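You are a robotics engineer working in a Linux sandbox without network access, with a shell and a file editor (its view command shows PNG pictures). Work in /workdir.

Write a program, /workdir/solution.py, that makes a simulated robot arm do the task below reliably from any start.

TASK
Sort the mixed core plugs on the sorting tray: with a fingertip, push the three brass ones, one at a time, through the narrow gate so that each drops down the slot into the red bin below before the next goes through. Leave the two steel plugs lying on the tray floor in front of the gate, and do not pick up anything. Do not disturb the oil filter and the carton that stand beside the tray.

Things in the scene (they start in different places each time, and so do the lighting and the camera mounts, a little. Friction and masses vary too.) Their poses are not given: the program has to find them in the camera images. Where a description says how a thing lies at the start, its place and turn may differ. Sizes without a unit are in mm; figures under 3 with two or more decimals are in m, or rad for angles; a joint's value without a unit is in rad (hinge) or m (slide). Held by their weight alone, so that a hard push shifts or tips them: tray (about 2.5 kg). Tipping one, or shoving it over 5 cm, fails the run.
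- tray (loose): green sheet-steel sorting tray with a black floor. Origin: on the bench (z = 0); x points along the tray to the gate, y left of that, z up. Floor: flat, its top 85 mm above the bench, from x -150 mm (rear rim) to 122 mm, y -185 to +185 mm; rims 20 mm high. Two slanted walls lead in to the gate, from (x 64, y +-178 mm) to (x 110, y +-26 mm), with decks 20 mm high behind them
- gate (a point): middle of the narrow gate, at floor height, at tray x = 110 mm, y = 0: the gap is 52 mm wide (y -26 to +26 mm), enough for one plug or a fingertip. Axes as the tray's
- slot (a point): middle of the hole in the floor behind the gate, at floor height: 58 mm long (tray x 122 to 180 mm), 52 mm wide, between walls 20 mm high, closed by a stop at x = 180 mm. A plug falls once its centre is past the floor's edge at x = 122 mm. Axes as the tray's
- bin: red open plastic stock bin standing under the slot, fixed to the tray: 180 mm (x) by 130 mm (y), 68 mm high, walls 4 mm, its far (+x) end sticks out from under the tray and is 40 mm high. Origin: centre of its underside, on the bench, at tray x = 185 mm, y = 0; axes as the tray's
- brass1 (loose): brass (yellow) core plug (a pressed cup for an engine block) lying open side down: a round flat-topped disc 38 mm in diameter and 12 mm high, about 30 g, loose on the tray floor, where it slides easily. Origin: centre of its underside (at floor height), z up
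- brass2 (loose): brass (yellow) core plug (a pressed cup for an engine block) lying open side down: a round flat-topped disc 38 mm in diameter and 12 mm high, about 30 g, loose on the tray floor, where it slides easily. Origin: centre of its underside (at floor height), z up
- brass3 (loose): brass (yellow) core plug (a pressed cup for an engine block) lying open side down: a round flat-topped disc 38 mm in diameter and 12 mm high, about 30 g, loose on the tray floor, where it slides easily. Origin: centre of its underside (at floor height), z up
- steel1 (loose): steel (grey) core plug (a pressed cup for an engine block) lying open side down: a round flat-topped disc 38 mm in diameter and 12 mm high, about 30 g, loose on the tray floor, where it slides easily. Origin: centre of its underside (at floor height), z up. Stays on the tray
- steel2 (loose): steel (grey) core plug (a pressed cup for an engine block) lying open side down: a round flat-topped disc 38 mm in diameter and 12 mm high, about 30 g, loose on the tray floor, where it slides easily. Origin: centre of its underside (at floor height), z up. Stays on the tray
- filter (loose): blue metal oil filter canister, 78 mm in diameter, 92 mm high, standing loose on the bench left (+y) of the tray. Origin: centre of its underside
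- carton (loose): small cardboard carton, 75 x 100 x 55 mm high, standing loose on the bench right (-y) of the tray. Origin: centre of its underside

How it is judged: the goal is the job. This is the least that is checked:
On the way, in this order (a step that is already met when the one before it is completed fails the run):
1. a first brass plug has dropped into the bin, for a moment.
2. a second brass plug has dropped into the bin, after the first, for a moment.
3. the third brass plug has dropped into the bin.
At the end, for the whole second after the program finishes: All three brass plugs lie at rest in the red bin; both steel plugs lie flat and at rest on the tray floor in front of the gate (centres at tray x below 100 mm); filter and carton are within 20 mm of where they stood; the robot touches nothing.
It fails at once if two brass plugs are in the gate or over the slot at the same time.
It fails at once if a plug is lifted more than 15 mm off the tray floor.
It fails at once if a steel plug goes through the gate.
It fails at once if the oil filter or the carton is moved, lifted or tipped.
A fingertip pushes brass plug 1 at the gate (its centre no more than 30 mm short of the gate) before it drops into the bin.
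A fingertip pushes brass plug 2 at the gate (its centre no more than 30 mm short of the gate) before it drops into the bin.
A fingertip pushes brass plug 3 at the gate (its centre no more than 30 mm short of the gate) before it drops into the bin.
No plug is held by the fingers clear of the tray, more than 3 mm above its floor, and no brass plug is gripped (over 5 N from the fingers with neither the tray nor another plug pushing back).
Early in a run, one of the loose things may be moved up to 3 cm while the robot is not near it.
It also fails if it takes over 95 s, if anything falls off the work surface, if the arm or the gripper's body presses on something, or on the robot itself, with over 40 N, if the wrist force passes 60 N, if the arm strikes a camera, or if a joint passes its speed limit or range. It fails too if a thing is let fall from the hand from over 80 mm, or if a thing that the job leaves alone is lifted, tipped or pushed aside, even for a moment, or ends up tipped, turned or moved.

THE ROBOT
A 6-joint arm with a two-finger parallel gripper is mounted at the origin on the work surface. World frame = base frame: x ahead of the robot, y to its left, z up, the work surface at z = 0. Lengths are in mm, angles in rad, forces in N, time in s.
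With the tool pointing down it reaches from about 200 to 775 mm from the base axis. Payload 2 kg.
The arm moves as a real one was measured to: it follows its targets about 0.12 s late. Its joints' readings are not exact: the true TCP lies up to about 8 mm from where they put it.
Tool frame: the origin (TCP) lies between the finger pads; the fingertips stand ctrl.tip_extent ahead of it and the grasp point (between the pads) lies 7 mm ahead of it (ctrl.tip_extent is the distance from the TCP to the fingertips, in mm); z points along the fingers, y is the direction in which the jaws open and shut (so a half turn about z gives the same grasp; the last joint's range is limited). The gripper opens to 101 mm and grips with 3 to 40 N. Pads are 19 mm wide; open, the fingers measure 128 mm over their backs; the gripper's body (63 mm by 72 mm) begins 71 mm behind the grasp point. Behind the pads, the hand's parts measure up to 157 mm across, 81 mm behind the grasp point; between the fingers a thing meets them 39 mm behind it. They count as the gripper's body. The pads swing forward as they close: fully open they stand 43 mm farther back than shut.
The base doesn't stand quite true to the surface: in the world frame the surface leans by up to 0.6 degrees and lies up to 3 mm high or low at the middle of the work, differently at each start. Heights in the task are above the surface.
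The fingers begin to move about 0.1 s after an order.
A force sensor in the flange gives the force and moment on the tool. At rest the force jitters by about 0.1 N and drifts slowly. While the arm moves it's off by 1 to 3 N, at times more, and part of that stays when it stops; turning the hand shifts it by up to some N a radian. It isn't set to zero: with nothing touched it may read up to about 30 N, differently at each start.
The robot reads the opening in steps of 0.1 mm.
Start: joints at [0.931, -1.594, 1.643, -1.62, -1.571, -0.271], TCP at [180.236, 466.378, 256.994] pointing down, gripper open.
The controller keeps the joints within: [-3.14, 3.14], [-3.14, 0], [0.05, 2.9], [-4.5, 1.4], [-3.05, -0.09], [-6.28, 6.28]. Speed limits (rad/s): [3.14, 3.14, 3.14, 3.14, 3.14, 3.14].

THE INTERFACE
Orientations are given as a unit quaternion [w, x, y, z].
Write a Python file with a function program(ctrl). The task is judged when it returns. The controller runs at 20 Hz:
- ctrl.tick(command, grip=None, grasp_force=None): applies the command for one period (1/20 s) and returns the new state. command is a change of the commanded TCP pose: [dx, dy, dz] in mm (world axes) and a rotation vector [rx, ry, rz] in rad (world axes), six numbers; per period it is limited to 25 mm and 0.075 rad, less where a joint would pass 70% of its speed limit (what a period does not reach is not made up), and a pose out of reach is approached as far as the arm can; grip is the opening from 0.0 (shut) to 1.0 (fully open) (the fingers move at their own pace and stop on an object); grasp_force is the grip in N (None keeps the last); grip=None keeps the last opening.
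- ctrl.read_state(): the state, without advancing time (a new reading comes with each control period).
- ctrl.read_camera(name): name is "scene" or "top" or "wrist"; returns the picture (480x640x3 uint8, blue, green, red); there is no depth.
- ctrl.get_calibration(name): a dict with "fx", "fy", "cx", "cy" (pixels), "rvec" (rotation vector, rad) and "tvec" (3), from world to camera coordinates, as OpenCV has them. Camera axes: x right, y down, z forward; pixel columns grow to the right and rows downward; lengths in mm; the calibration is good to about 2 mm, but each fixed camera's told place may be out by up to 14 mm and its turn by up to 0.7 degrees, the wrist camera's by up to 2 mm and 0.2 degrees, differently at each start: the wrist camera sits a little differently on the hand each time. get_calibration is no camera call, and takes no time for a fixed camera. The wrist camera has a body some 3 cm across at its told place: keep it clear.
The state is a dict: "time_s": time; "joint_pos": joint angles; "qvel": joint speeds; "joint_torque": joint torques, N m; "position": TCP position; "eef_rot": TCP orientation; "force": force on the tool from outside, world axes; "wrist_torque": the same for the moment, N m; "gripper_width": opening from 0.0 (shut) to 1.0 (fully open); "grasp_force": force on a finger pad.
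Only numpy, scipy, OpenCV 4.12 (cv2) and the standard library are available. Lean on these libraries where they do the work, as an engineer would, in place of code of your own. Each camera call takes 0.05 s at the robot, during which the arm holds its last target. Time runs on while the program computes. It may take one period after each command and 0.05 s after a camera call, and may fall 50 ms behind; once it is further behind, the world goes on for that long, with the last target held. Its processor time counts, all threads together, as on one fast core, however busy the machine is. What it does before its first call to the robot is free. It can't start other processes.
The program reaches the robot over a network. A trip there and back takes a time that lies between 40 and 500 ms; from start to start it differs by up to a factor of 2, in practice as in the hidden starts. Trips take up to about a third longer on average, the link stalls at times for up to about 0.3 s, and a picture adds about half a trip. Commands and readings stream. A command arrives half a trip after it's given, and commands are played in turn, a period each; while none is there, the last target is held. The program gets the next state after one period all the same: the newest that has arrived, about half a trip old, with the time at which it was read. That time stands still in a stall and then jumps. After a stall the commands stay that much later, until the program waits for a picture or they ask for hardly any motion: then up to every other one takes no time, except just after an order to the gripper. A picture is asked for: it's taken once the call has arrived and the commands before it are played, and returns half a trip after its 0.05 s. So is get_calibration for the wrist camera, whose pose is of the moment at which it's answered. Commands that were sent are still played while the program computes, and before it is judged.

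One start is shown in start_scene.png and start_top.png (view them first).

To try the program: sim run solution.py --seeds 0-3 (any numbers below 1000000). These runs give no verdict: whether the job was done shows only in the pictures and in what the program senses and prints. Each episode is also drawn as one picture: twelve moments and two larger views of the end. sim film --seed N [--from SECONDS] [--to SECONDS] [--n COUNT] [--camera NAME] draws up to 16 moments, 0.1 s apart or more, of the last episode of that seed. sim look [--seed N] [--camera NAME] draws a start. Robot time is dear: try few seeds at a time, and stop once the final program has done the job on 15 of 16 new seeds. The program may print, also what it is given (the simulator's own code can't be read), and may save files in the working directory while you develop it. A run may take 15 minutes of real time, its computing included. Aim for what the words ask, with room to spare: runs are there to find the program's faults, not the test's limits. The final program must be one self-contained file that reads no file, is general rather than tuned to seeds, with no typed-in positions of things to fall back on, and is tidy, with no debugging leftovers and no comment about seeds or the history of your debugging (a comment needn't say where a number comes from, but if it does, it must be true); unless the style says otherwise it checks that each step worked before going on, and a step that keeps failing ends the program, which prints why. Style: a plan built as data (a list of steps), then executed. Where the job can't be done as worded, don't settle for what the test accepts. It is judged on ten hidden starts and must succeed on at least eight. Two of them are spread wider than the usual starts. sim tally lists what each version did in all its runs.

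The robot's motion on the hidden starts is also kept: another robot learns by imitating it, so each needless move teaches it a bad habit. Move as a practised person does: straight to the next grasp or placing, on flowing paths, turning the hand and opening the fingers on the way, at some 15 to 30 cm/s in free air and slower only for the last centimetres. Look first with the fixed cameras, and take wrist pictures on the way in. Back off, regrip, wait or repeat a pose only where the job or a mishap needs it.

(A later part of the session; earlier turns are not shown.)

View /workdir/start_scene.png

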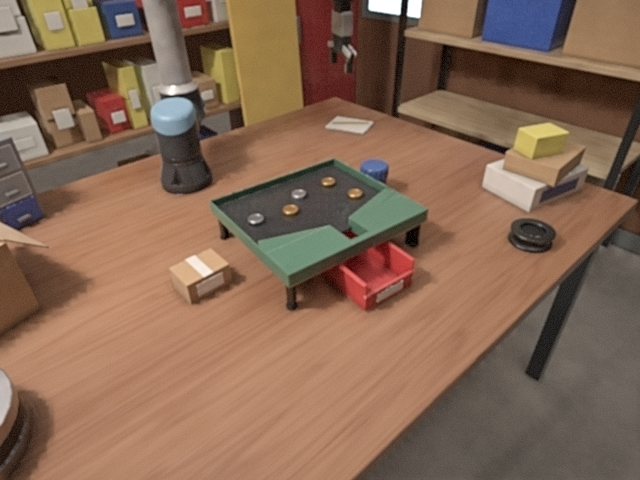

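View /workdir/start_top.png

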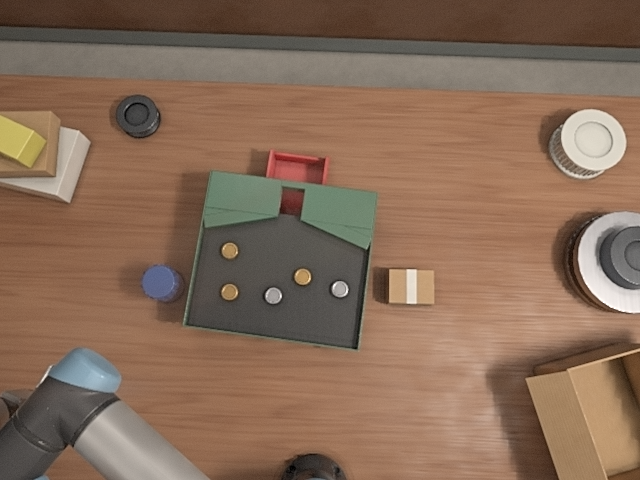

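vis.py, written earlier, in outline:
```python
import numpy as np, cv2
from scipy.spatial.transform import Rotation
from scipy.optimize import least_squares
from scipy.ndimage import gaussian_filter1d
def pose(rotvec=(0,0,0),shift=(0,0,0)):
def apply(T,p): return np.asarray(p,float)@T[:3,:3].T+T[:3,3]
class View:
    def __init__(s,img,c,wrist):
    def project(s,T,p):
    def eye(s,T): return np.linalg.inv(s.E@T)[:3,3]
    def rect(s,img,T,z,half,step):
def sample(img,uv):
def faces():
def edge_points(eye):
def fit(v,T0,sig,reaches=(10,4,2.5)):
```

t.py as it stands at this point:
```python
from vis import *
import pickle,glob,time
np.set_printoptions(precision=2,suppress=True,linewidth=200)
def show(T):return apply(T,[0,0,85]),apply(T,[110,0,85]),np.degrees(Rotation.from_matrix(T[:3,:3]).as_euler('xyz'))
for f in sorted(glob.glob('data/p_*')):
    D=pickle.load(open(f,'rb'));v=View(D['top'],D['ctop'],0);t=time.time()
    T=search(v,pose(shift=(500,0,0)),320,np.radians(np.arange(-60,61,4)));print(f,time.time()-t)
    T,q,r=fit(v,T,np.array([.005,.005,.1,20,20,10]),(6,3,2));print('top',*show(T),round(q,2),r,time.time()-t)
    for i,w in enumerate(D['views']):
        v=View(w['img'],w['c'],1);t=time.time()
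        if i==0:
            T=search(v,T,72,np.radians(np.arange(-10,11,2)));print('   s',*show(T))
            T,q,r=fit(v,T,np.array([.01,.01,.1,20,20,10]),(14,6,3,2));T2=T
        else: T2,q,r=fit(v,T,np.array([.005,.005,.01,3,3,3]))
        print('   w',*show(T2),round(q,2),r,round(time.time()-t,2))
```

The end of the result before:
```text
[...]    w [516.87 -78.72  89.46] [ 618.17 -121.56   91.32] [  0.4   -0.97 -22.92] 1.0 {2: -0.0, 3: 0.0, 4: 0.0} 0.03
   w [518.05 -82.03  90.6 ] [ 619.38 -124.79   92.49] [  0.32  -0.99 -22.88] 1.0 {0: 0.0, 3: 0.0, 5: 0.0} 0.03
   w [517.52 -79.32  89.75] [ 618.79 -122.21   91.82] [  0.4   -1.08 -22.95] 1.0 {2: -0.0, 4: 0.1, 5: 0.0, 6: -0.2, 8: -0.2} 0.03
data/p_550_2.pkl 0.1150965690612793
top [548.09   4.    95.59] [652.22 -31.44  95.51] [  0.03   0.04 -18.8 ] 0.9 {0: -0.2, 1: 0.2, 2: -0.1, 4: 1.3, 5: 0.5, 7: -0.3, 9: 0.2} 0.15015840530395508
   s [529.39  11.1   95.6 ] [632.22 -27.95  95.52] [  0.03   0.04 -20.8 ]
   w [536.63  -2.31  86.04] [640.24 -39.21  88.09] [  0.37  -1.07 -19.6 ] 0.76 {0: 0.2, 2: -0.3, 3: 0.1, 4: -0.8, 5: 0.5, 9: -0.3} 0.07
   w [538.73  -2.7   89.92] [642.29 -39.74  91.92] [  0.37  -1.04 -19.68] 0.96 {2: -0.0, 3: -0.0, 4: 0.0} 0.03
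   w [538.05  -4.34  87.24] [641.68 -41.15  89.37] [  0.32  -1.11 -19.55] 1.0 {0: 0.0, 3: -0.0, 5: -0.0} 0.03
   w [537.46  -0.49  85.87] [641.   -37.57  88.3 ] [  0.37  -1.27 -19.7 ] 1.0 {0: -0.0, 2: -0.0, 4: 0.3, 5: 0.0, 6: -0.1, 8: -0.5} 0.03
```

```bash
cd /workdir; cat vis.py > probe.py; cat >> probe.py <<'E'
import pickle
def program(ctrl):
    np.set_printoptions(precision=2,suppress=True,linewidth=200)
    D={'views':[]}
    s=ctrl.read_state(); D['s0']=s
    for n in ['top','wrist']: D['c'+n]=ctrl.get_calibration(n)
    D['top']=ctrl.read_camera('top');v=View(D['top'],D['ctop'],0)
    T=search(v,pose(shift=(500,0,0)),320,np.radians(np.arange(-60,61,4)))
    T,q,r=fit(v,T,np.array([.005,.005,.1,20,20,10]),(6,3,2))
    cur=np.r_[s['position'],np.arctan2(*Rotation.from_quat(s['eef_rot'],scalar_first=True).as_matrix()[1::-1,0])]
    def go(x,y,h,a):
        nonlocal cur
        g=np.r_[apply(T,[x,y,85+h])+[0,0,22],np.arctan2(T[1,0],T[0,0])+a]
        n=int(max(np.linalg.norm((g-cur)[:3])/10,abs(g-cur)[3]/0.04))+6
        for du in np.diff((1-np.cos(np.linspace(0,np.pi,n+1)))/2):
            d=(g-cur)*du; ctrl.tick([*d[:3],0,0,d[3]],grip=0.0)
        cur=g
        for i in range(3): ctrl.tick([0]*6)
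    def pic():
        I=ctrl.read_camera('wrist'); s=ctrl.read_state(); c=ctrl.get_calibration('wrist')
        D['views'].append(dict(img=I,s=s,c=c,T=T));return View(I,c,1)
    go(10,0,130,0);v=pic()
    T=search(v,T,72,np.radians(np.arange(-10,11,2)));T,q,r=fit(v,T,np.array([.01,.01,.1,20,20,10]),(14,6,3,2));D['T']=T
    print(np.degrees(Rotation.from_matrix(T[:3,:3]).as_euler('xyz')),q,r)
    for x,y,a in [(-130,120,-.5),(-130,-120,.5),(90,0,0)]:
        go(x,y,45,a);pic();go(x,y,6,a);f0=ctrl.read_state()['force'];log=[]
        for i in range(70):
            s=ctrl.tick([0,0,-.2,0,0,0]);cur[2]-=.2
            h=apply(np.linalg.inv(T),s['position']-[0,0,22])[2]-85;log.append((round(float(h),2),round(float((s['force']-f0)[2]),1)))
            if log[-1][1]>4:break
        for i in range(4):
            s=ctrl.tick([0]*6);h=apply(np.linalg.inv(T),s['position']-[0,0,22])[2]-85;log.append((round(float(h),2),round(float((s['force']-f0)[2]),1)))
        print(x,y,log[-8:],'cmd',apply(np.linalg.inv(T),cur[:3]-[0,0,22])[2]-85);D.setdefault('touch',[]).append([l for l in log if l[1]>2][0][0])
        go(x,y,4,a);pic();go(x,y,35,a)
    pickle.dump(D,open('data/q_%d_%d.pkl'%(T[0,3],T[1,3]),'wb'))
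E
sim run probe.py --seeds 2-7
```

```text
seed 2: ran (22.51 s, 0.14 s of it while the program computed)
  peaks (forces smoothed over 0.04 s; joint_speed as a share of its limit): {'wrist_N': 23.44, 'joint_speed': 0.51}
  printed:
    [  0.36  -1.25 -19.6 ] 0.9863013698630136 {0: 0.0, 2: -0.1, 3: 0.1, 4: -0.6, 5: 0.3, 6: -0.1, 9: -0.2}
    -130 120 [(1.17, 0.8), (0.99, 0.7), (0.82, 2.7), (0.71, 5.5), (0.63, 8.2), (0.54, 11.1), (0.49, 13.8), (0.47, 14.1)] cmd -0.19840400444613238
    -130 -120 [(0.58, -0.1), (0.38, -0.1), (0.21, 3.6), (0.11, 7.7), (0.04, 10.9), (-0.04, 16.0), (-0.1, 19.7), (-0.11, 20.6)] cmd -0.7982495532635028
    90 0 [(0.44, 0.7), (0.24, 0.7), (0.04, 1.8), (-0.05, 4.8), (-0.09, 6.9), (-0.14, 9.1), (-0.16, 11.3), (-0.21, 12.8)] cmd -1.398095102080859
seed 3: ran (22.6 s)
  peaks (forces smoothed over 0.04 s; joint_speed as a share of its limit): {'wrist_N': 25.7, 'joint_speed': 0.51}
  printed:
    [ 0.05 -1.63  2.96] 0.9953703703703703 {0: 0.0, 2: -0.1, 3: 0.2, 4: -0.6, 5: 0.5, 9: 0.3}
    -130 120 [(-0.24, 0.1), (-0.46, 0.4), (-0.63, 3.2), (-0.74, 6.9), (-0.85, 11.1), (-0.92, 15.3), (-0.99, 19.1), (-1.05, 22.1)] cmd -1.7968492195726071
    -130 -120 [(-0.6, 0.9), (-0.8, 1.0), (-0.94, 3.4), (-1.05, 6.4), (-1.14, 10.0), (-1.21, 13.1), (-1.28, 15.8), (-1.29, 16.6)] cmd -1.9967684303308602
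    90 0 [(-0.13, 0.2), (-0.34, 0.4), (-0.47, 3.7), (-0.52, 6.0), (-0.57, 8.3), (-0.62, 10.7), (-0.64, 11.3), (-0.64, 11.3)] cmd -1.3970107980560442
seed 4: ran (20.76 s, 0.06 s of it while the program computed)
  peaks (forces smoothed over 0.04 s; joint_speed as a share of its limit): {'wrist_N': 15.58, 'joint_speed': 0.5}
  printed:
    [ -0.11  -0.82 -19.95] 0.9512195121951219 {0: -0.0, 2: -0.0, 3: 0.0, 4: -0.0, 5: 0.2, 9: 0.6}
    -130 120 [(1.88, 0.2), (1.67, 0.2), (1.48, 1.9), (1.38, 5.0), (1.3, 7.7), (1.27, 10.0), (1.23, 11.1), (1.23, 11.2)] cmd 0.6005692941977401
    -130 -120 [(2.08, 1.1), (1.87, 1.2), (1.66, 3.0), (1.55, 6.1), (1.46, 9.9), (1.38, 13.1), (1.36, 14.8), (1.35, 15.4)] cmd 0.8005482092274434
    90 0 [(2.28, 0.9), (2.07, 0.8), (1.89, 0.7), (1.74, 4.2), (1.71, 6.0), (1.65, 7.9), (1.66, 8.7), (1.66, 8.8)] cmd 1.0005271242571467
seed 5: ran (21.48 s, 0.12 s of it while the program computed)
  peaks (forces smoothed over 0.04 s; joint_speed as a share of its limit): {'wrist_N': 18.59, 'joint_speed': 0.53}
  printed:
    [  0.22  -1.02 -10.63] 0.9567307692307693 {0: 0.0, 2: -0.0, 3: 0.0, 4: -0.3, 5: 0.5, 6: -1.2, 9: 0.2}
    -130 120 [(2.28, 0.7), (2.08, 0.3), (1.93, 0.9), (1.77, 4.7), (1.67, 7.9), (1.59, 11.9), (1.54, 13.7), (1.53, 14.6)] cmd 1.0008220062966018
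    -130 -120 [(0.92, -0.2), (0.73, -0.2), (0.59, 2.2), (0.46, 7.6), (0.38, 10.7), (0.34, 13.8), (0.27, 16.2), (0.28, 16.8)] cmd -0.39894783194037586
    90 0 [(1.7, -0.2), (1.49, -0.1), (1.31, 2.6), (1.26, 4.9), (1.2, 7.0), (1.17, 9.2), (1.14, 10.2), (1.14, 10.3)] cmd 0.4009206470521889
seed 6: ran (23.27 s)
  peaks (forces smoothed over 0.04 s; joint_speed as a share of its limit): {'wrist_N': 23.9, 'joint_speed': 0.54}
  printed:
    [ 0.1  -0.76 -6.56] 0.9858490566037735 {0: 0.0, 2: -0.0, 3: -0.0, 4: -0.3, 5: 0.5, 6: -0.3, 9: 0.6}
    -130 120 [(-0.91, 0.6), (-1.1, 0.5), (-1.27, 2.9), (-1.39, 6.5), (-1.47, 9.9), (-1.53, 13.0), (-1.56, 14.9), (-1.59, 15.4)] cmd -2.1992683109861417
    -130 -120 [(-0.84, 0.5), (-1.01, 0.5), (-1.22, 2.0), (-1.31, 5.3), (-1.4, 9.2), (-1.48, 13.3), (-1.54, 17.0), (-1.62, 20.3)] cmd -2.5992326188391246
    90 0 [(-0.94, 1.2), (-1.41, 3.5), (-1.43, 3.5), (-1.45, 4.5), (-1.5, 6.7), (-1.55, 9.2), (-1.58, 11.4), (-1.63, 12.7)] cmd -2.799214772765609
seed 7: ran (21.59 s)
  peaks (forces smoothed over 0.04 s; joint_speed as a share of its limit): {'wrist_N': 30.52, 'joint_speed': 0.49}
  printed:
    [  0.5   -1.12 -13.28] 0.919047619047619 {0: 0.0, 2: -0.0, 3: 0.0, 4: -0.8, 5: 0.7, 6: -0.8, 9: 0.8}
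    -130 120 [(0.06, 0.5), (-0.13, 1.4), (-0.26, 3.6), (-0.35, 5.6), (-0.42, 7.9), (-0.48, 10.1), (-0.51, 11.2), (-0.52, 11.5)] cmd -1.1983520746420453
    -130 -120 [(-0.26, 0.8), (-0.45, 0.9), (-0.66, 0.9), (-0.84, 4.6), (-0.92, 9.1), (-1.02, 13.4), (-1.11, 17.8), (-1.17, 22.0)] cmd -2.3980774204157314
    90 0 [(0.47, 0.4), (0.27, 0.5), (0.1, 2.7), (0.03, 5.0), (-0.04, 7.3), (-0.06, 9.2), (-0.09, 10.2), (-0.09, 10.0)] cmd -0.7984436260508261
seed 2 drawn, picture: /workdir/pics/film_11_2.png
seed 3 drawn, picture: /workdir/pics/film_11_3.png
seed 4 drawn, picture: /workdir/pics/film_11_4.png
seed 5 drawn, picture: /workdir/pics/film_11_5.png
seed 6 drawn, picture: /workdir/pics/film_11_6.png
seed 7 drawn, picture: /workdir/pics/film_11_7.png
6 run
```

```bash
cd /workdir; cat >> vis.py <<'E'
from scipy.ndimage import maximum_filter
def plugs(v,T,dbg=None):
    H=190;im=v.rect(v.image,T,96,H,1).astype(np.float32)
    g=cv2.GaussianBlur(np.log(im.max(2)+20),(0,0),1.0)
    gx,gy=cv2.Sobel(g,-1,1,0)/8,cv2.Sobel(g,-1,0,1)/8;m=np.hypot(gx,gy)+.02
    y,x=np.mgrid[-22:23,-22:23];r=np.hypot(x,y)+1e-9;k=np.exp(-((r-18)/1.2)**2);k/=k.sum()
    sc=-(cv2.filter2D(gx/m,-1,k*x/r)+cv2.filter2D(gy/m,-1,k*y/r))
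    ok=cv2.erode(v.rect(v.clear,T,96,H,1),(r<=17).astype(np.uint8))
    out=[]
    for j,i in np.argwhere((sc==maximum_filter(sc,25))&(sc>.3)&(ok>0)):
        if i-H<-135 or i-H>150 or abs(j-H)>170:continue
        w=np.maximum(sc[j-2:j+3,i-2:i+3]-.8*sc[j,i],0);p=np.array([i-H+(w*x[20:25,20:25]).sum()/w.sum(),j-H+(w*y[20:25,20:25]).sum()/w.sum()])
        b,gg,rr=im[j-10:j+11,i-10:i+11].mean((0,1))
        out.append((*p.round(1).tolist(),round(float(sc[j,i]),2),round(float((rr-b)/(rr+b)),2)))
    return sorted(out,key=lambda o:o[1])
E
cat > t.py <<'E'
from vis import *
import pickle,glob,time
o=[]
for f in sorted(glob.glob('data/[pq]_*')):
    D=pickle.load(open(f,'rb'));v=View(D['top'],D['ctop'],0);t=time.time()
    T=search(v,pose(shift=(500,0,0)),320,np.radians(np.arange(-60,61,4)));print(f,D.get('touch'))
    T,q,r=fit(v,T,np.array([.005,.005,.1,20,20,10]),(6,3,2));print('top',plugs(v,T))
    for i,w in enumerate(D['views']):
        v=View(w['img'],w['c'],1)
        if i==0:
            T=search(v,T,72,np.radians(np.arange(-10,11,2)))
            T,q,r=fit(v,T,np.array([.01,.01,.1,20,20,10]),(14,6,3,2));T2=T
            o.append(cv2.resize(w['img'][235:295,335:415],None,fx=5,fy=5,interpolation=cv2.INTER_CUBIC))
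        else: T2,q,r=fit(v,T,np.array([.003,.003,.005,2,2,.7]))
        print('  ',i,(apply(T2,[0,0,85])-apply(T,[0,0,85])).round(1),round(q,2),plugs(v,T2))
cv2.imwrite('m.png',np.vstack([np.hstack(o[:5]),np.hstack(o[5:])]))
E
python3 t.py
```

View /workdir/m.png

```text
data/p_478_202.pkl None
top [(81.6, -163.7, 0.33, -0.02), (40.7, -160.6, 0.37, 0.04), (-126.7, -148.4, 0.32, 0.04), (20.4, -119.9, 0.9, 0.03), (-61.3, -88.2, 0.9, 0.33), (120.9, -43.1, 0.37, -0.02), (-85.4, 21.4, 0.89, 0.02), (121.0, 44.8, 0.33, -0.02), (-23.3, 50.2, 0.89, 0.34), (27.2, 117.8, 0.89, 0.34), (34.2, 159.6, 0.32, 0.04), (-113.9, 160.3, 0.32, 0.04), (83.9, 166.0, 0.31, -0.02)]
   0 [0. 0. 0.] 0.89 [(47.9, -149.2, 0.31, 0.0), (-118.7, -146.9, 0.31, 0.02), (20.1, -120.5, 0.84, -0.0), (-61.5, -88.3, 0.87, 0.26), (-23.3, 50.1, 0.85, 0.23), (27.3, 117.7, 0.8, 0.16), (-117.8, 159.0, 0.36, 0.01), (-81.0, 161.6, 0.36, 0.01), (-40.0, 161.8, 0.4, 0.01)]
   1 [0.1 0.8 0.2] 0.99 [(-85.4, 22.3, 0.82, -0.0), (-23.5, 50.4, 0.83, 0.27), (27.0, 117.8, 0.84, 0.23), (45.6, 154.1, 0.33, 0.02), (-56.0, 162.2, 0.37, 0.01), (81.3, 167.9, 0.34, -0.04)]
   2 [ 0.5 -1.7  0.5] 1.0 [(19.8, -120.7, 0.83, -0.01), (-62.0, -88.9, 0.84, 0.26), (-123.6, 12.0, 0.33, 0.01), (-85.7, 20.7, 0.78, -0.01)]
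   3 [-0.4  0.7  0.6] 0.94 [(21.7, -118.9, 0.86, -0.0), (28.0, 118.0, 0.82, 0.14), (48.6, 152.1, 0.45, 0.01), (-35.9, 155.0, 0.32, 0.02)]
data/p_512_-115.pkl None
top [(85.1, -166.1, 0.33, -0.03), (45.0, -159.8, 0.3, 0.03), (92.6, -142.3, 0.31, -0.03), (-41.6, -103.1, 0.9, 0.32), (122.3, -42.8, 0.34, -0.03), (-80.3, -9.8, 0.9, 0.32), (12.4, -4.9, 0.9, 0.32), (121.6, 44.0, 0.34, -0.02), (-55.4, 62.1, 0.9, 0.03), (91.8, 136.1, 0.33, -0.02), (-11.2, 137.6, 0.89, 0.03), (33.0, 160.4, 0.37, 0.04), (83.4, 165.5, 0.36, -0.02)]
   0 [0. 0. 0.] 0.88 [(85.4, -168.4, 0.31, -0.04), (46.1, -158.5, 0.32, 0.0), (124.3, -41.8, 0.4, -0.04), (-78.3, -11.5, 0.88, 0.26), (13.3, -5.9, 0.87, 0.25), (103.7, -5.1, 0.32, 0.01), (-54.1, 60.5, 0.86, 0.01), (-10.8, 137.0, 0.88, 0.01), (-117.8, 147.1, 0.33, 0.0), (47.7, 147.9, 0.37, 0.01)]
   1 [4.  0.7 0.9] 0.39 [(-43.6, -103.3, 0.86, 0.27), (-118.1, -32.1, 0.35, 0.0), (8.6, -6.1, 0.85, 0.25), (-59.0, 59.9, 0.87, 0.01), (-16.0, 136.6, 0.87, 0.01), (87.1, 137.1, 0.34, -0.02), (-120.1, 147.1, 0.35, 0.0), (32.0, 148.0, 0.38, 0.01)]
   2 [ 0.8 -1.6  0.1] 1.0 [(-41.5, -104.3, 0.85, 0.26), (-79.8, -12.1, 0.87, 0.26)]
   3 [-0.3  1.  -0.4] 0.88 [(80.7, -170.3, 0.37, -0.06), (88.0, -145.2, 0.33, -0.05), (118.7, -41.3, 0.31, -0.04), (14.7, -5.6, 0.88, 0.28), (111.1, -1.8, 0.35, 0.01), (118.5, 47.2, 0.35, -0.05), (-52.2, 61.4, 0.86, 0.02), (-9.0, 138.1, 0.88, 0.04)]
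data/p_543_-44.pkl None
top [(26.6, -109.0, 0.9, 0.3), (-60.8, -77.0, 0.9, 0.31), (122.0, -42.4, 0.36, -0.02), (-17.0, -23.6, 0.9, 0.03), (31.3, 24.5, 0.9, 0.02), (123.8, 42.5, 0.31, -0.02), (22.3, 126.2, 0.9, 0.31), (-2.2, 160.0, 0.3, 0.03), (-125.1, 160.5, 0.39, 0.03), (41.0, 161.7, 0.33, 0.03), (81.4, 165.6, 0.36, -0.02)]
   0 [0. 0. 0.] 0.97 [(-112.2, -147.2, 0.31, 0.01), (49.1, -143.9, 0.31, 0.0), (26.5, -109.1, 0.89, 0.26), (-60.7, -76.9, 0.89, 0.26), (-16.4, -23.4, 0.88, 0.0), (31.6, 24.5, 0.85, 0.0), (23.3, 126.3, 0.83, 0.15), (46.6, 158.9, 0.37, 0.01), (-8.0, 162.5, 0.37, 0.01), (-121.0, 162.8, 0.47, 0.01), (-71.0, 163.4, 0.36, 0.01)]
   1 [-0.2  1.2  0.1] 1.0 [(-16.7, -23.0, 0.89, 0.0), (22.9, 126.1, 0.88, 0.22), (44.0, 160.0, 0.39, 0.01), (3.6, 161.1, 0.34, 0.01)]
   2 [ 0.7 -2.3  0.7] 1.0 [(45.5, -144.0, 0.33, 0.0), (25.8, -109.4, 0.89, 0.25), (-22.9, -62.5, 0.31, 0.01), (-17.1, -23.8, 0.82, 0.0), (-124.6, 102.0, 0.35, 0.01), (-124.9, 120.0, 0.39, 0.01)]
   3 [0.4 0.7 0.2] 1.0 [(27.1, -108.4, 0.89, 0.28), (115.1, 2.0, 0.33, 0.01), (23.5, 126.4, 0.83, 0.14), (44.0, 160.0, 0.46, 0.01), (2.9, 161.5, 0.39, 0.01), (71.5, 168.3, 0.39, 0.0)]
data/p_550_2.pkl None
top [(45.8, -149.1, 0.36, 0.04), (33.3, -110.4, 0.9, 0.04), (-48.3, -61.7, 0.9, 0.33), (121.8, -42.4, 0.33, -0.02), (-81.8, 21.7, 0.9, 0.04), (123.7, 42.5, 0.37, -0.03), (23.9, 87.7, 0.91, 0.33), (-68.2, 96.8, 0.91, 0.32), (62.3, 104.0, 0.31, 0.04), (43.3, 149.3, 0.34, 0.04), (-127.5, 149.4, 0.33, 0.04), (44.6, 162.2, 0.32, 0.04), (85.6, 167.7, 0.31, -0.02)]
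   0 [0. 0. 0.] 0.76 [(49.5, -148.3, 0.31, 0.01), (34.4, -110.3, 0.81, 0.0), (24.9, 87.6, 0.88, 0.19), (-66.9, 97.2, 0.89, 0.23), (-122.9, 148.2, 0.38, 0.0), (50.6, 149.1, 0.41, 0.01)]
   1 [2.  1.4 1. ] 0.53 [(-49.0, -60.8, 0.88, 0.27), (-82.2, 22.2, 0.88, 0.0), (-57.8, 54.3, 0.33, 0.0), (22.0, 87.2, 0.88, 0.2), (46.5, 152.8, 0.44, 0.01), (12.1, 152.9, 0.33, 0.01)]
   2 [ 1.1 -2.3  0.7] 1.0 [(42.0, -150.3, 0.34, -0.0), (33.8, -110.3, 0.85, 0.01), (-47.3, -61.4, 0.88, 0.24), (-80.8, 21.1, 0.85, 0.0), (-67.5, 96.0, 0.84, 0.12)]
   3 [ 0.7  1.8 -0.1] 1.0 [(35.0, -110.2, 0.87, 0.01), (101.1, -102.1, 0.3, -0.03), (142.0, -37.4, 0.36, -0.03), (25.3, 87.5, 0.89, 0.27), (-66.6, 97.1, 0.89, 0.29), (44.8, 148.9, 0.32, 0.01)]
data/q_495_43.pkl [-1.27, -1.31, -1.41]
top [(6.0, -119.3, 0.88, 0.31), (-53.9, -74.8, 0.9, 0.04), (122.5, -43.2, 0.34, -0.01), (130.9, 3.0, 0.31, 0.38), (-41.4, 22.8, 0.9, 0.04), (24.7, 37.1, 0.89, 0.32), (-72.8, 117.3, 0.88, 0.33), (81.7, 165.2, 0.32, -0.0)]
   0 [0. 0. 0.] 0.99 [(-116.0, -158.4, 0.35, 0.01), (47.7, -151.0, 0.33, 0.01), (6.0, -119.4, 0.88, 0.25), (123.1, -44.9, 0.45, -0.03), (-3.0, 8.3, 0.3, 0.01), (24.5, 37.1, 0.87, 0.22), (122.5, 43.9, 0.43, -0.04), (-112.3, 116.0, 0.3, 0.02), (-72.3, 117.9, 0.87, 0.23), (-115.8, 160.6, 0.38, 0.01)]
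   1 [-1.7  0.7  0.1] 1.0 [(-126.5, 85.0, 0.35, 0.02), (-72.3, 117.9, 0.84, 0.26), (-75.2, 158.2, 0.32, 0.01), (-122.5, 160.0, 0.39, 0.01)]
   2 [-1.3  0.7  0.1] 1.0 [(-72.3, 117.9, 0.85, 0.26), (-64.0, 156.5, 0.3, 0.01)]
   3 [-0.1 -2.   0.2] 1.0 [(-53.8, -75.1, 0.85, 0.01), (-126.5, -43.1, 0.31, 0.01)]
   4 [ 0.8 -1.9  0.1] 1.0 [(-54.0, -75.3, 0.83, 0.01), (-126.2, -51.1, 0.34, 0.02)]
   5 [ 0.2  1.3 -0.4] 1.0 [(6.6, -119.3, 0.86, 0.27), (120.2, -44.7, 0.31, -0.04), (-108.6, 102.9, 0.3, 0.02), (-71.7, 117.9, 0.83, 0.25), (-108.6, 152.0, 0.32, 0.02)]
   6 [-0.3  1.1 -0.4] 0.98 [(6.1, -119.3, 0.85, 0.28), (119.3, -45.3, 0.3, -0.04), (118.4, 43.7, 0.31, -0.03)]
data/q_504_176.pkl [-0.26, -0.84, 0.1]
top [(83.5, -167.3, 0.33, -0.03), (62.3, -96.0, 0.31, 0.03), (23.9, -78.9, 0.9, 0.3), (71.4, -72.2, 0.31, 0.03), (-38.9, -56.6, 0.9, 0.03), (138.0, -8.0, 0.39, 0.37), (-102.1, 33.5, 0.9, 0.31), (121.7, 44.5, 0.33, -0.01), (59.6, 109.8, 0.35, 0.03), (20.2, 124.2, 0.91, 0.03), (-65.8, 135.7, 0.9, 0.31), (93.2, 139.1, 0.31, -0.02), (-129.5, 159.4, 0.31, 0.03), (-98.0, 160.1, 0.33, 0.03), (43.9, 160.1, 0.43, 0.03), (29.2, 162.8, 0.43, 0.03), (84.4, 167.7, 0.35, -0.02)]
   0 [0. 0. 0.] 0.92 [(-112.0, -150.8, 0.3, -0.01), (48.7, -149.0, 0.32, -0.0), (90.7, -146.3, 0.31, -0.05), (67.0, -81.0, 0.31, -0.0), (25.8, -77.1, 0.88, 0.25), (123.5, 43.3, 0.38, -0.04), (21.7, 124.5, 0.84, 0.0), (-63.0, 136.5, 0.88, 0.24), (37.0, 159.2, 0.4, -0.0), (-113.0, 159.4, 0.34, -0.0)]
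   1 [-1.3  0.9  0.1] 1.0 [(-99.5, 35.7, 0.88, 0.25), (-63.6, 137.0, 0.87, 0.23), (-122.7, 159.9, 0.32, -0.0), (-95.3, 160.1, 0.3, -0.0)]
   2 [-0.8  0.8  0.1] 1.0 [(-99.3, 35.6, 0.87, 0.26), (-92.0, 107.8, 0.35, 0.0), (-63.6, 136.9, 0.87, 0.22), (-100.3, 153.2, 0.33, -0.0)]
   3 [-0.5 -1.5  0.1] 1.0 [(-124.6, -1.0, 0.33, 0.0), (-99.6, 34.2, 0.89, 0.25)]
   4 [ 0.2 -1.4  0.1] 1.0 [(-122.7, -26.9, 0.3, 0.0), (-123.5, -1.0, 0.3, 0.0)]
   5 [ 0.   1.1 -0.2] 1.0 [(49.4, -141.8, 0.31, -0.01), (69.1, -74.9, 0.32, -0.0), (119.8, -44.1, 0.31, -0.06), (78.0, 39.1, 0.32, 0.0), (119.1, 43.7, 0.36, -0.04), (59.6, 100.9, 0.31, -0.0), (22.5, 124.4, 0.86, 0.01), (-62.3, 136.4, 0.88, 0.29), (-106.0, 156.2, 0.34, 0.0), (42.1, 157.2, 0.42, -0.0)]
   6 [-0.2  1.  -0.4] 0.98 [(119.3, -44.0, 0.32, -0.06), (125.0, -2.5, 0.41, 0.2), (118.4, 43.5, 0.39, -0.03), (60.2, 98.9, 0.31, -0.0), (22.3, 124.5, 0.86, 0.01), (42.5, 156.3, 0.39, -0.01)]
data/q_505_-53.pkl [1.77, 0.59, 1.31]
top [(80.8, -164.3, 0.34, -0.04), (42.7, -158.8, 0.33, 0.02), (24.2, -122.8, 0.9, 0.02), (-32.1, -72.1, 0.9, 0.33), (120.2, -42.0, 0.34, -0.04), (1.4, 14.1, 0.9, 0.33), (-77.9, 24.3, 0.9, 0.02), (122.3, 43.1, 0.36, -0.04), (-70.8, 105.2, 0.91, 0.32), (-128.0, 151.5, 0.36, 0.03), (84.0, 165.7, 0.34, -0.04)]
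   0 [0. 0. 0.] 0.96 [(47.1, -155.1, 0.4, 0.01), (-118.9, -152.8, 0.34, 0.01), (24.5, -123.1, 0.83, 0.0), (-31.5, -72.1, 0.88, 0.25), (2.2, 13.8, 0.89, 0.26), (-70.0, 105.6, 0.85, 0.19), (38.1, 152.9, 0.33, 0.01), (-118.9, 153.9, 0.38, 0.01), (-13.0, 160.8, 0.34, 0.02), (18.1, 160.8, 0.32, 0.02), (-41.8, 160.9, 0.31, 0.02)]
   1 [-2.1  0.2  0.1] 1.0 [(-77.6, 24.8, 0.83, 0.0), (-123.1, 35.9, 0.38, 0.01), (-123.7, 56.0, 0.41, 0.01), (-58.2, 65.1, 0.33, 0.01), (-70.2, 105.4, 0.85, 0.26), (-123.6, 156.0, 0.4, 0.01)]
   2 [-1.7  0.2  0.1] 1.0 [(-77.7, 24.6, 0.83, 0.0), (-121.5, 32.0, 0.42, 0.01), (-70.3, 105.1, 0.85, 0.25), (-79.0, 161.4, 0.37, 0.01)]
   3 [ 0.3 -1.6  0.1] 1.0 [(-84.0, -154.1, 0.32, 0.01)]
   4 [ 0.7 -1.3  0.1] 1.0 [(-84.1, -153.8, 0.33, 0.01), (-90.9, -129.1, 0.31, 0.01)]
   5 [ 0.4  1.5 -0.4] 0.95 [(25.4, -122.8, 0.86, 0.01), (140.9, -38.1, 0.32, -0.03), (119.3, 43.5, 0.31, -0.04), (-69.6, 105.9, 0.86, 0.28), (-109.7, 148.9, 0.37, 0.01), (47.7, 150.8, 0.36, 0.02)]
   6 [-0.3  1.  -0.2] 1.0 [(25.7, -122.4, 0.85, 0.02), (102.5, -98.1, 0.32, -0.04), (147.1, -37.2, 0.4, -0.03), (129.9, 3.9, 0.48, 0.3), (124.9, 135.0, 0.31, 0.01), (46.6, 147.9, 0.34, 0.02), (86.7, 152.0, 0.33, 0.0)]
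data/q_507_-34.pkl [-0.63, -0.94, -0.47]
top [(85.1, -166.1, 0.33, -0.03), (45.0, -159.8, 0.3, 0.03), (92.6, -142.3, 0.31, -0.03), (-41.6, -103.1, 0.9, 0.32), (122.3, -42.8, 0.34, -0.03), (-80.3, -9.8, 0.9, 0.32), (12.4, -4.9, 0.9, 0.32), (121.6, 44.0, 0.34, -0.02), (-55.4, 62.1, 0.9, 0.03), (91.8, 136.1, 0.33, -0.02), (-11.2, 137.6, 0.89, 0.03), (33.0, 160.4, 0.37, 0.04), (83.4, 165.5, 0.36, -0.02)]
   0 [0. 0. 0.] 1.0 [(46.7, -155.3, 0.32, 0.0), (-40.6, -103.1, 0.88, 0.27), (130.3, -40.3, 0.39, -0.04), (13.6, -5.3, 0.85, 0.25), (-53.7, 62.1, 0.87, 0.01), (-9.4, 137.6, 0.86, 0.01), (-114.1, 153.1, 0.34, 0.0), (37.1, 155.9, 0.38, 0.01)]
   1 [-1.1 -0.3  0. ] 1.0 [(-54.0, 62.2, 0.8, 0.01), (-10.0, 137.8, 0.81, 0.01), (-122.4, 157.0, 0.34, 0.0), (-45.9, 157.8, 0.3, 0.01)]
   2 [-0.7 -0.2  0. ] 0.98 [(-54.0, 62.1, 0.79, 0.01), (-9.9, 137.7, 0.8, 0.0), (-106.1, 156.7, 0.31, 0.0)]
   3 [ 0.5 -2.   0.2] 1.0 [(-41.0, -103.6, 0.88, 0.26), (-119.0, -21.1, 0.32, 0.01), (-79.4, -10.9, 0.83, 0.25)]
   4 [ 0.9 -1.7  0.1] 1.0 [(-41.3, -103.6, 0.87, 0.26), (-119.0, -24.9, 0.32, 0.01), (-79.2, -10.9, 0.85, 0.25)]
   5 [ 0.3  1.5 -0.3] 1.0 [(68.5, -78.0, 0.31, 0.0), (120.4, -42.3, 0.32, -0.05), (110.0, -2.5, 0.37, 0.0), (119.3, 43.4, 0.34, -0.04), (-8.6, 137.7, 0.87, 0.02), (45.4, 149.0, 0.39, 0.0), (-106.1, 151.1, 0.32, 0.0)]
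   6 [-0.2  1.  -0.5] 1.0 [(119.9, -41.7, 0.32, -0.05), (118.4, 43.5, 0.34, -0.04), (-8.7, 137.8, 0.87, 0.04), (18.9, 148.2, 0.31, 0.01), (44.7, 148.9, 0.4, 0.0)]
data/q_538_-2.pkl [0.82, 0.21, -0.05]
top [(45.8, -149.1, 0.36, 0.04), (33.3, -110.4, 0.9, 0.04), (-48.3, -61.7, 0.9, 0.33), (121.8, -42.4, 0.33, -0.02), (-81.8, 21.7, 0.9, 0.04), (123.7, 42.5, 0.37, -0.03), (23.9, 87.7, 0.91, 0.33), (-68.2, 96.8, 0.91, 0.32), (62.3, 104.0, 0.31, 0.04), (43.3, 149.3, 0.34, 0.04), (-127.5, 149.4, 0.33, 0.04), (44.6, 162.2, 0.32, 0.04), (85.6, 167.7, 0.31, -0.02)]
   0 [0. 0. 0.] 0.99 [(-123.6, -152.8, 0.3, -0.0), (34.8, -110.5, 0.82, 0.0), (122.5, 43.4, 0.31, -0.05), (25.2, 87.3, 0.88, 0.19), (-66.7, 96.8, 0.89, 0.23), (-123.5, 149.1, 0.38, 0.0), (49.6, 150.9, 0.4, 0.01)]
   1 [-1.   1.5  0.1] 0.98 [(-80.7, 22.0, 0.84, 0.0), (-90.3, 63.7, 0.3, 0.0), (-67.1, 96.8, 0.89, 0.24), (-54.0, 155.1, 0.31, 0.01), (-125.6, 156.9, 0.42, 0.01)]
   2 [-0.7  1.4  0.2] 0.95 [(-80.7, 21.9, 0.85, 0.0), (-90.1, 63.8, 0.34, 0.0), (-67.1, 96.8, 0.89, 0.25), (-107.1, 155.9, 0.36, 0.01), (-50.1, 160.7, 0.34, 0.01)]
   3 [ 0.1 -3.4  0.2] 1.0 [(-105.0, -155.9, 0.31, 0.01), (-47.0, -61.9, 0.88, 0.26)]
   4 [ 0.9 -3.1  0.2] 1.0 [(-100.0, -153.9, 0.35, 0.0)]
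   5 [ 0.4  1.  -0.5] 1.0 [(46.7, -149.2, 0.32, 0.0), (35.1, -110.3, 0.87, 0.01), (121.1, -41.3, 0.34, -0.04), (108.2, -2.7, 0.34, 0.0), (25.3, 87.4, 0.89, 0.26), (-66.7, 97.0, 0.89, 0.29), (-116.4, 147.9, 0.34, -0.0), (46.7, 148.9, 0.34, 0.01)]
   6 [ 0.3  1.1 -0.5] 1.0 [(34.9, -110.4, 0.87, 0.01), (120.3, -41.4, 0.37, -0.03), (118.3, 43.6, 0.3, -0.05), (25.2, 87.5, 0.89, 0.28), (46.6, 145.9, 0.34, 0.01)]
data/q_565_-34.pkl [1.38, 1.66, 1.74]
top [(87.2, -165.9, 0.32, -0.01), (-125.4, -161.8, 0.39, 0.04), (35.7, -87.6, 0.88, 0.03), (-49.4, -87.1, 0.88, 0.03), (-98.7, -48.2, 0.89, 0.32), (120.9, -43.2, 0.36, -0.01), (-31.3, 21.0, 0.89, 0.32), (6.4, 132.9, 0.89, 0.32), (40.1, 159.5, 0.31, 0.04), (81.3, 164.6, 0.38, -0.02)]
   0 [0. 0. 0.] 0.95 [(-112.1, -159.5, 0.39, 0.01), (46.5, -155.6, 0.32, 0.0), (35.3, -87.7, 0.82, -0.0), (-49.3, -87.2, 0.73, -0.0), (6.3, 133.6, 0.89, 0.26), (47.7, 152.0, 0.37, 0.0), (-112.0, 153.1, 0.35, 0.01)]
   1 [-1.1  0.8  0.1] 1.0 [(-118.3, -12.5, 0.35, 0.01), (-126.6, 7.9, 0.32, 0.01), (-125.6, 72.0, 0.32, 0.01), (-122.0, 158.6, 0.39, 0.01), (-24.1, 159.7, 0.3, 0.01)]
   2 [-0.4  0.4  0.1] 0.96 [(-125.5, 31.0, 0.36, 0.01), (-25.2, 159.0, 0.3, 0.01)]
   3 [-0.1 -1.9  0.1] 1.0 [(-49.5, -87.1, 0.83, -0.01), (-98.6, -48.3, 0.85, 0.25), (-124.9, -19.5, 0.31, 0.01)]
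   4 [ 0.4 -1.7  0.1] 1.0 [(-49.7, -87.3, 0.82, -0.01), (-98.7, -48.5, 0.83, 0.24)]
   5 [ 0.   1.2 -0.4] 1.0 [(7.0, 133.5, 0.88, 0.28), (45.7, 149.8, 0.41, 0.01)]
   6 [-0.3  0.9 -0.5] 0.99 [(35.1, -87.7, 0.79, -0.0), (119.0, -46.2, 0.31, -0.03), (150.2, 8.0, 0.47, 0.34), (118.4, 43.1, 0.3, -0.03), (7.0, 133.3, 0.89, 0.3), (45.7, 149.0, 0.39, 0.01)]
```

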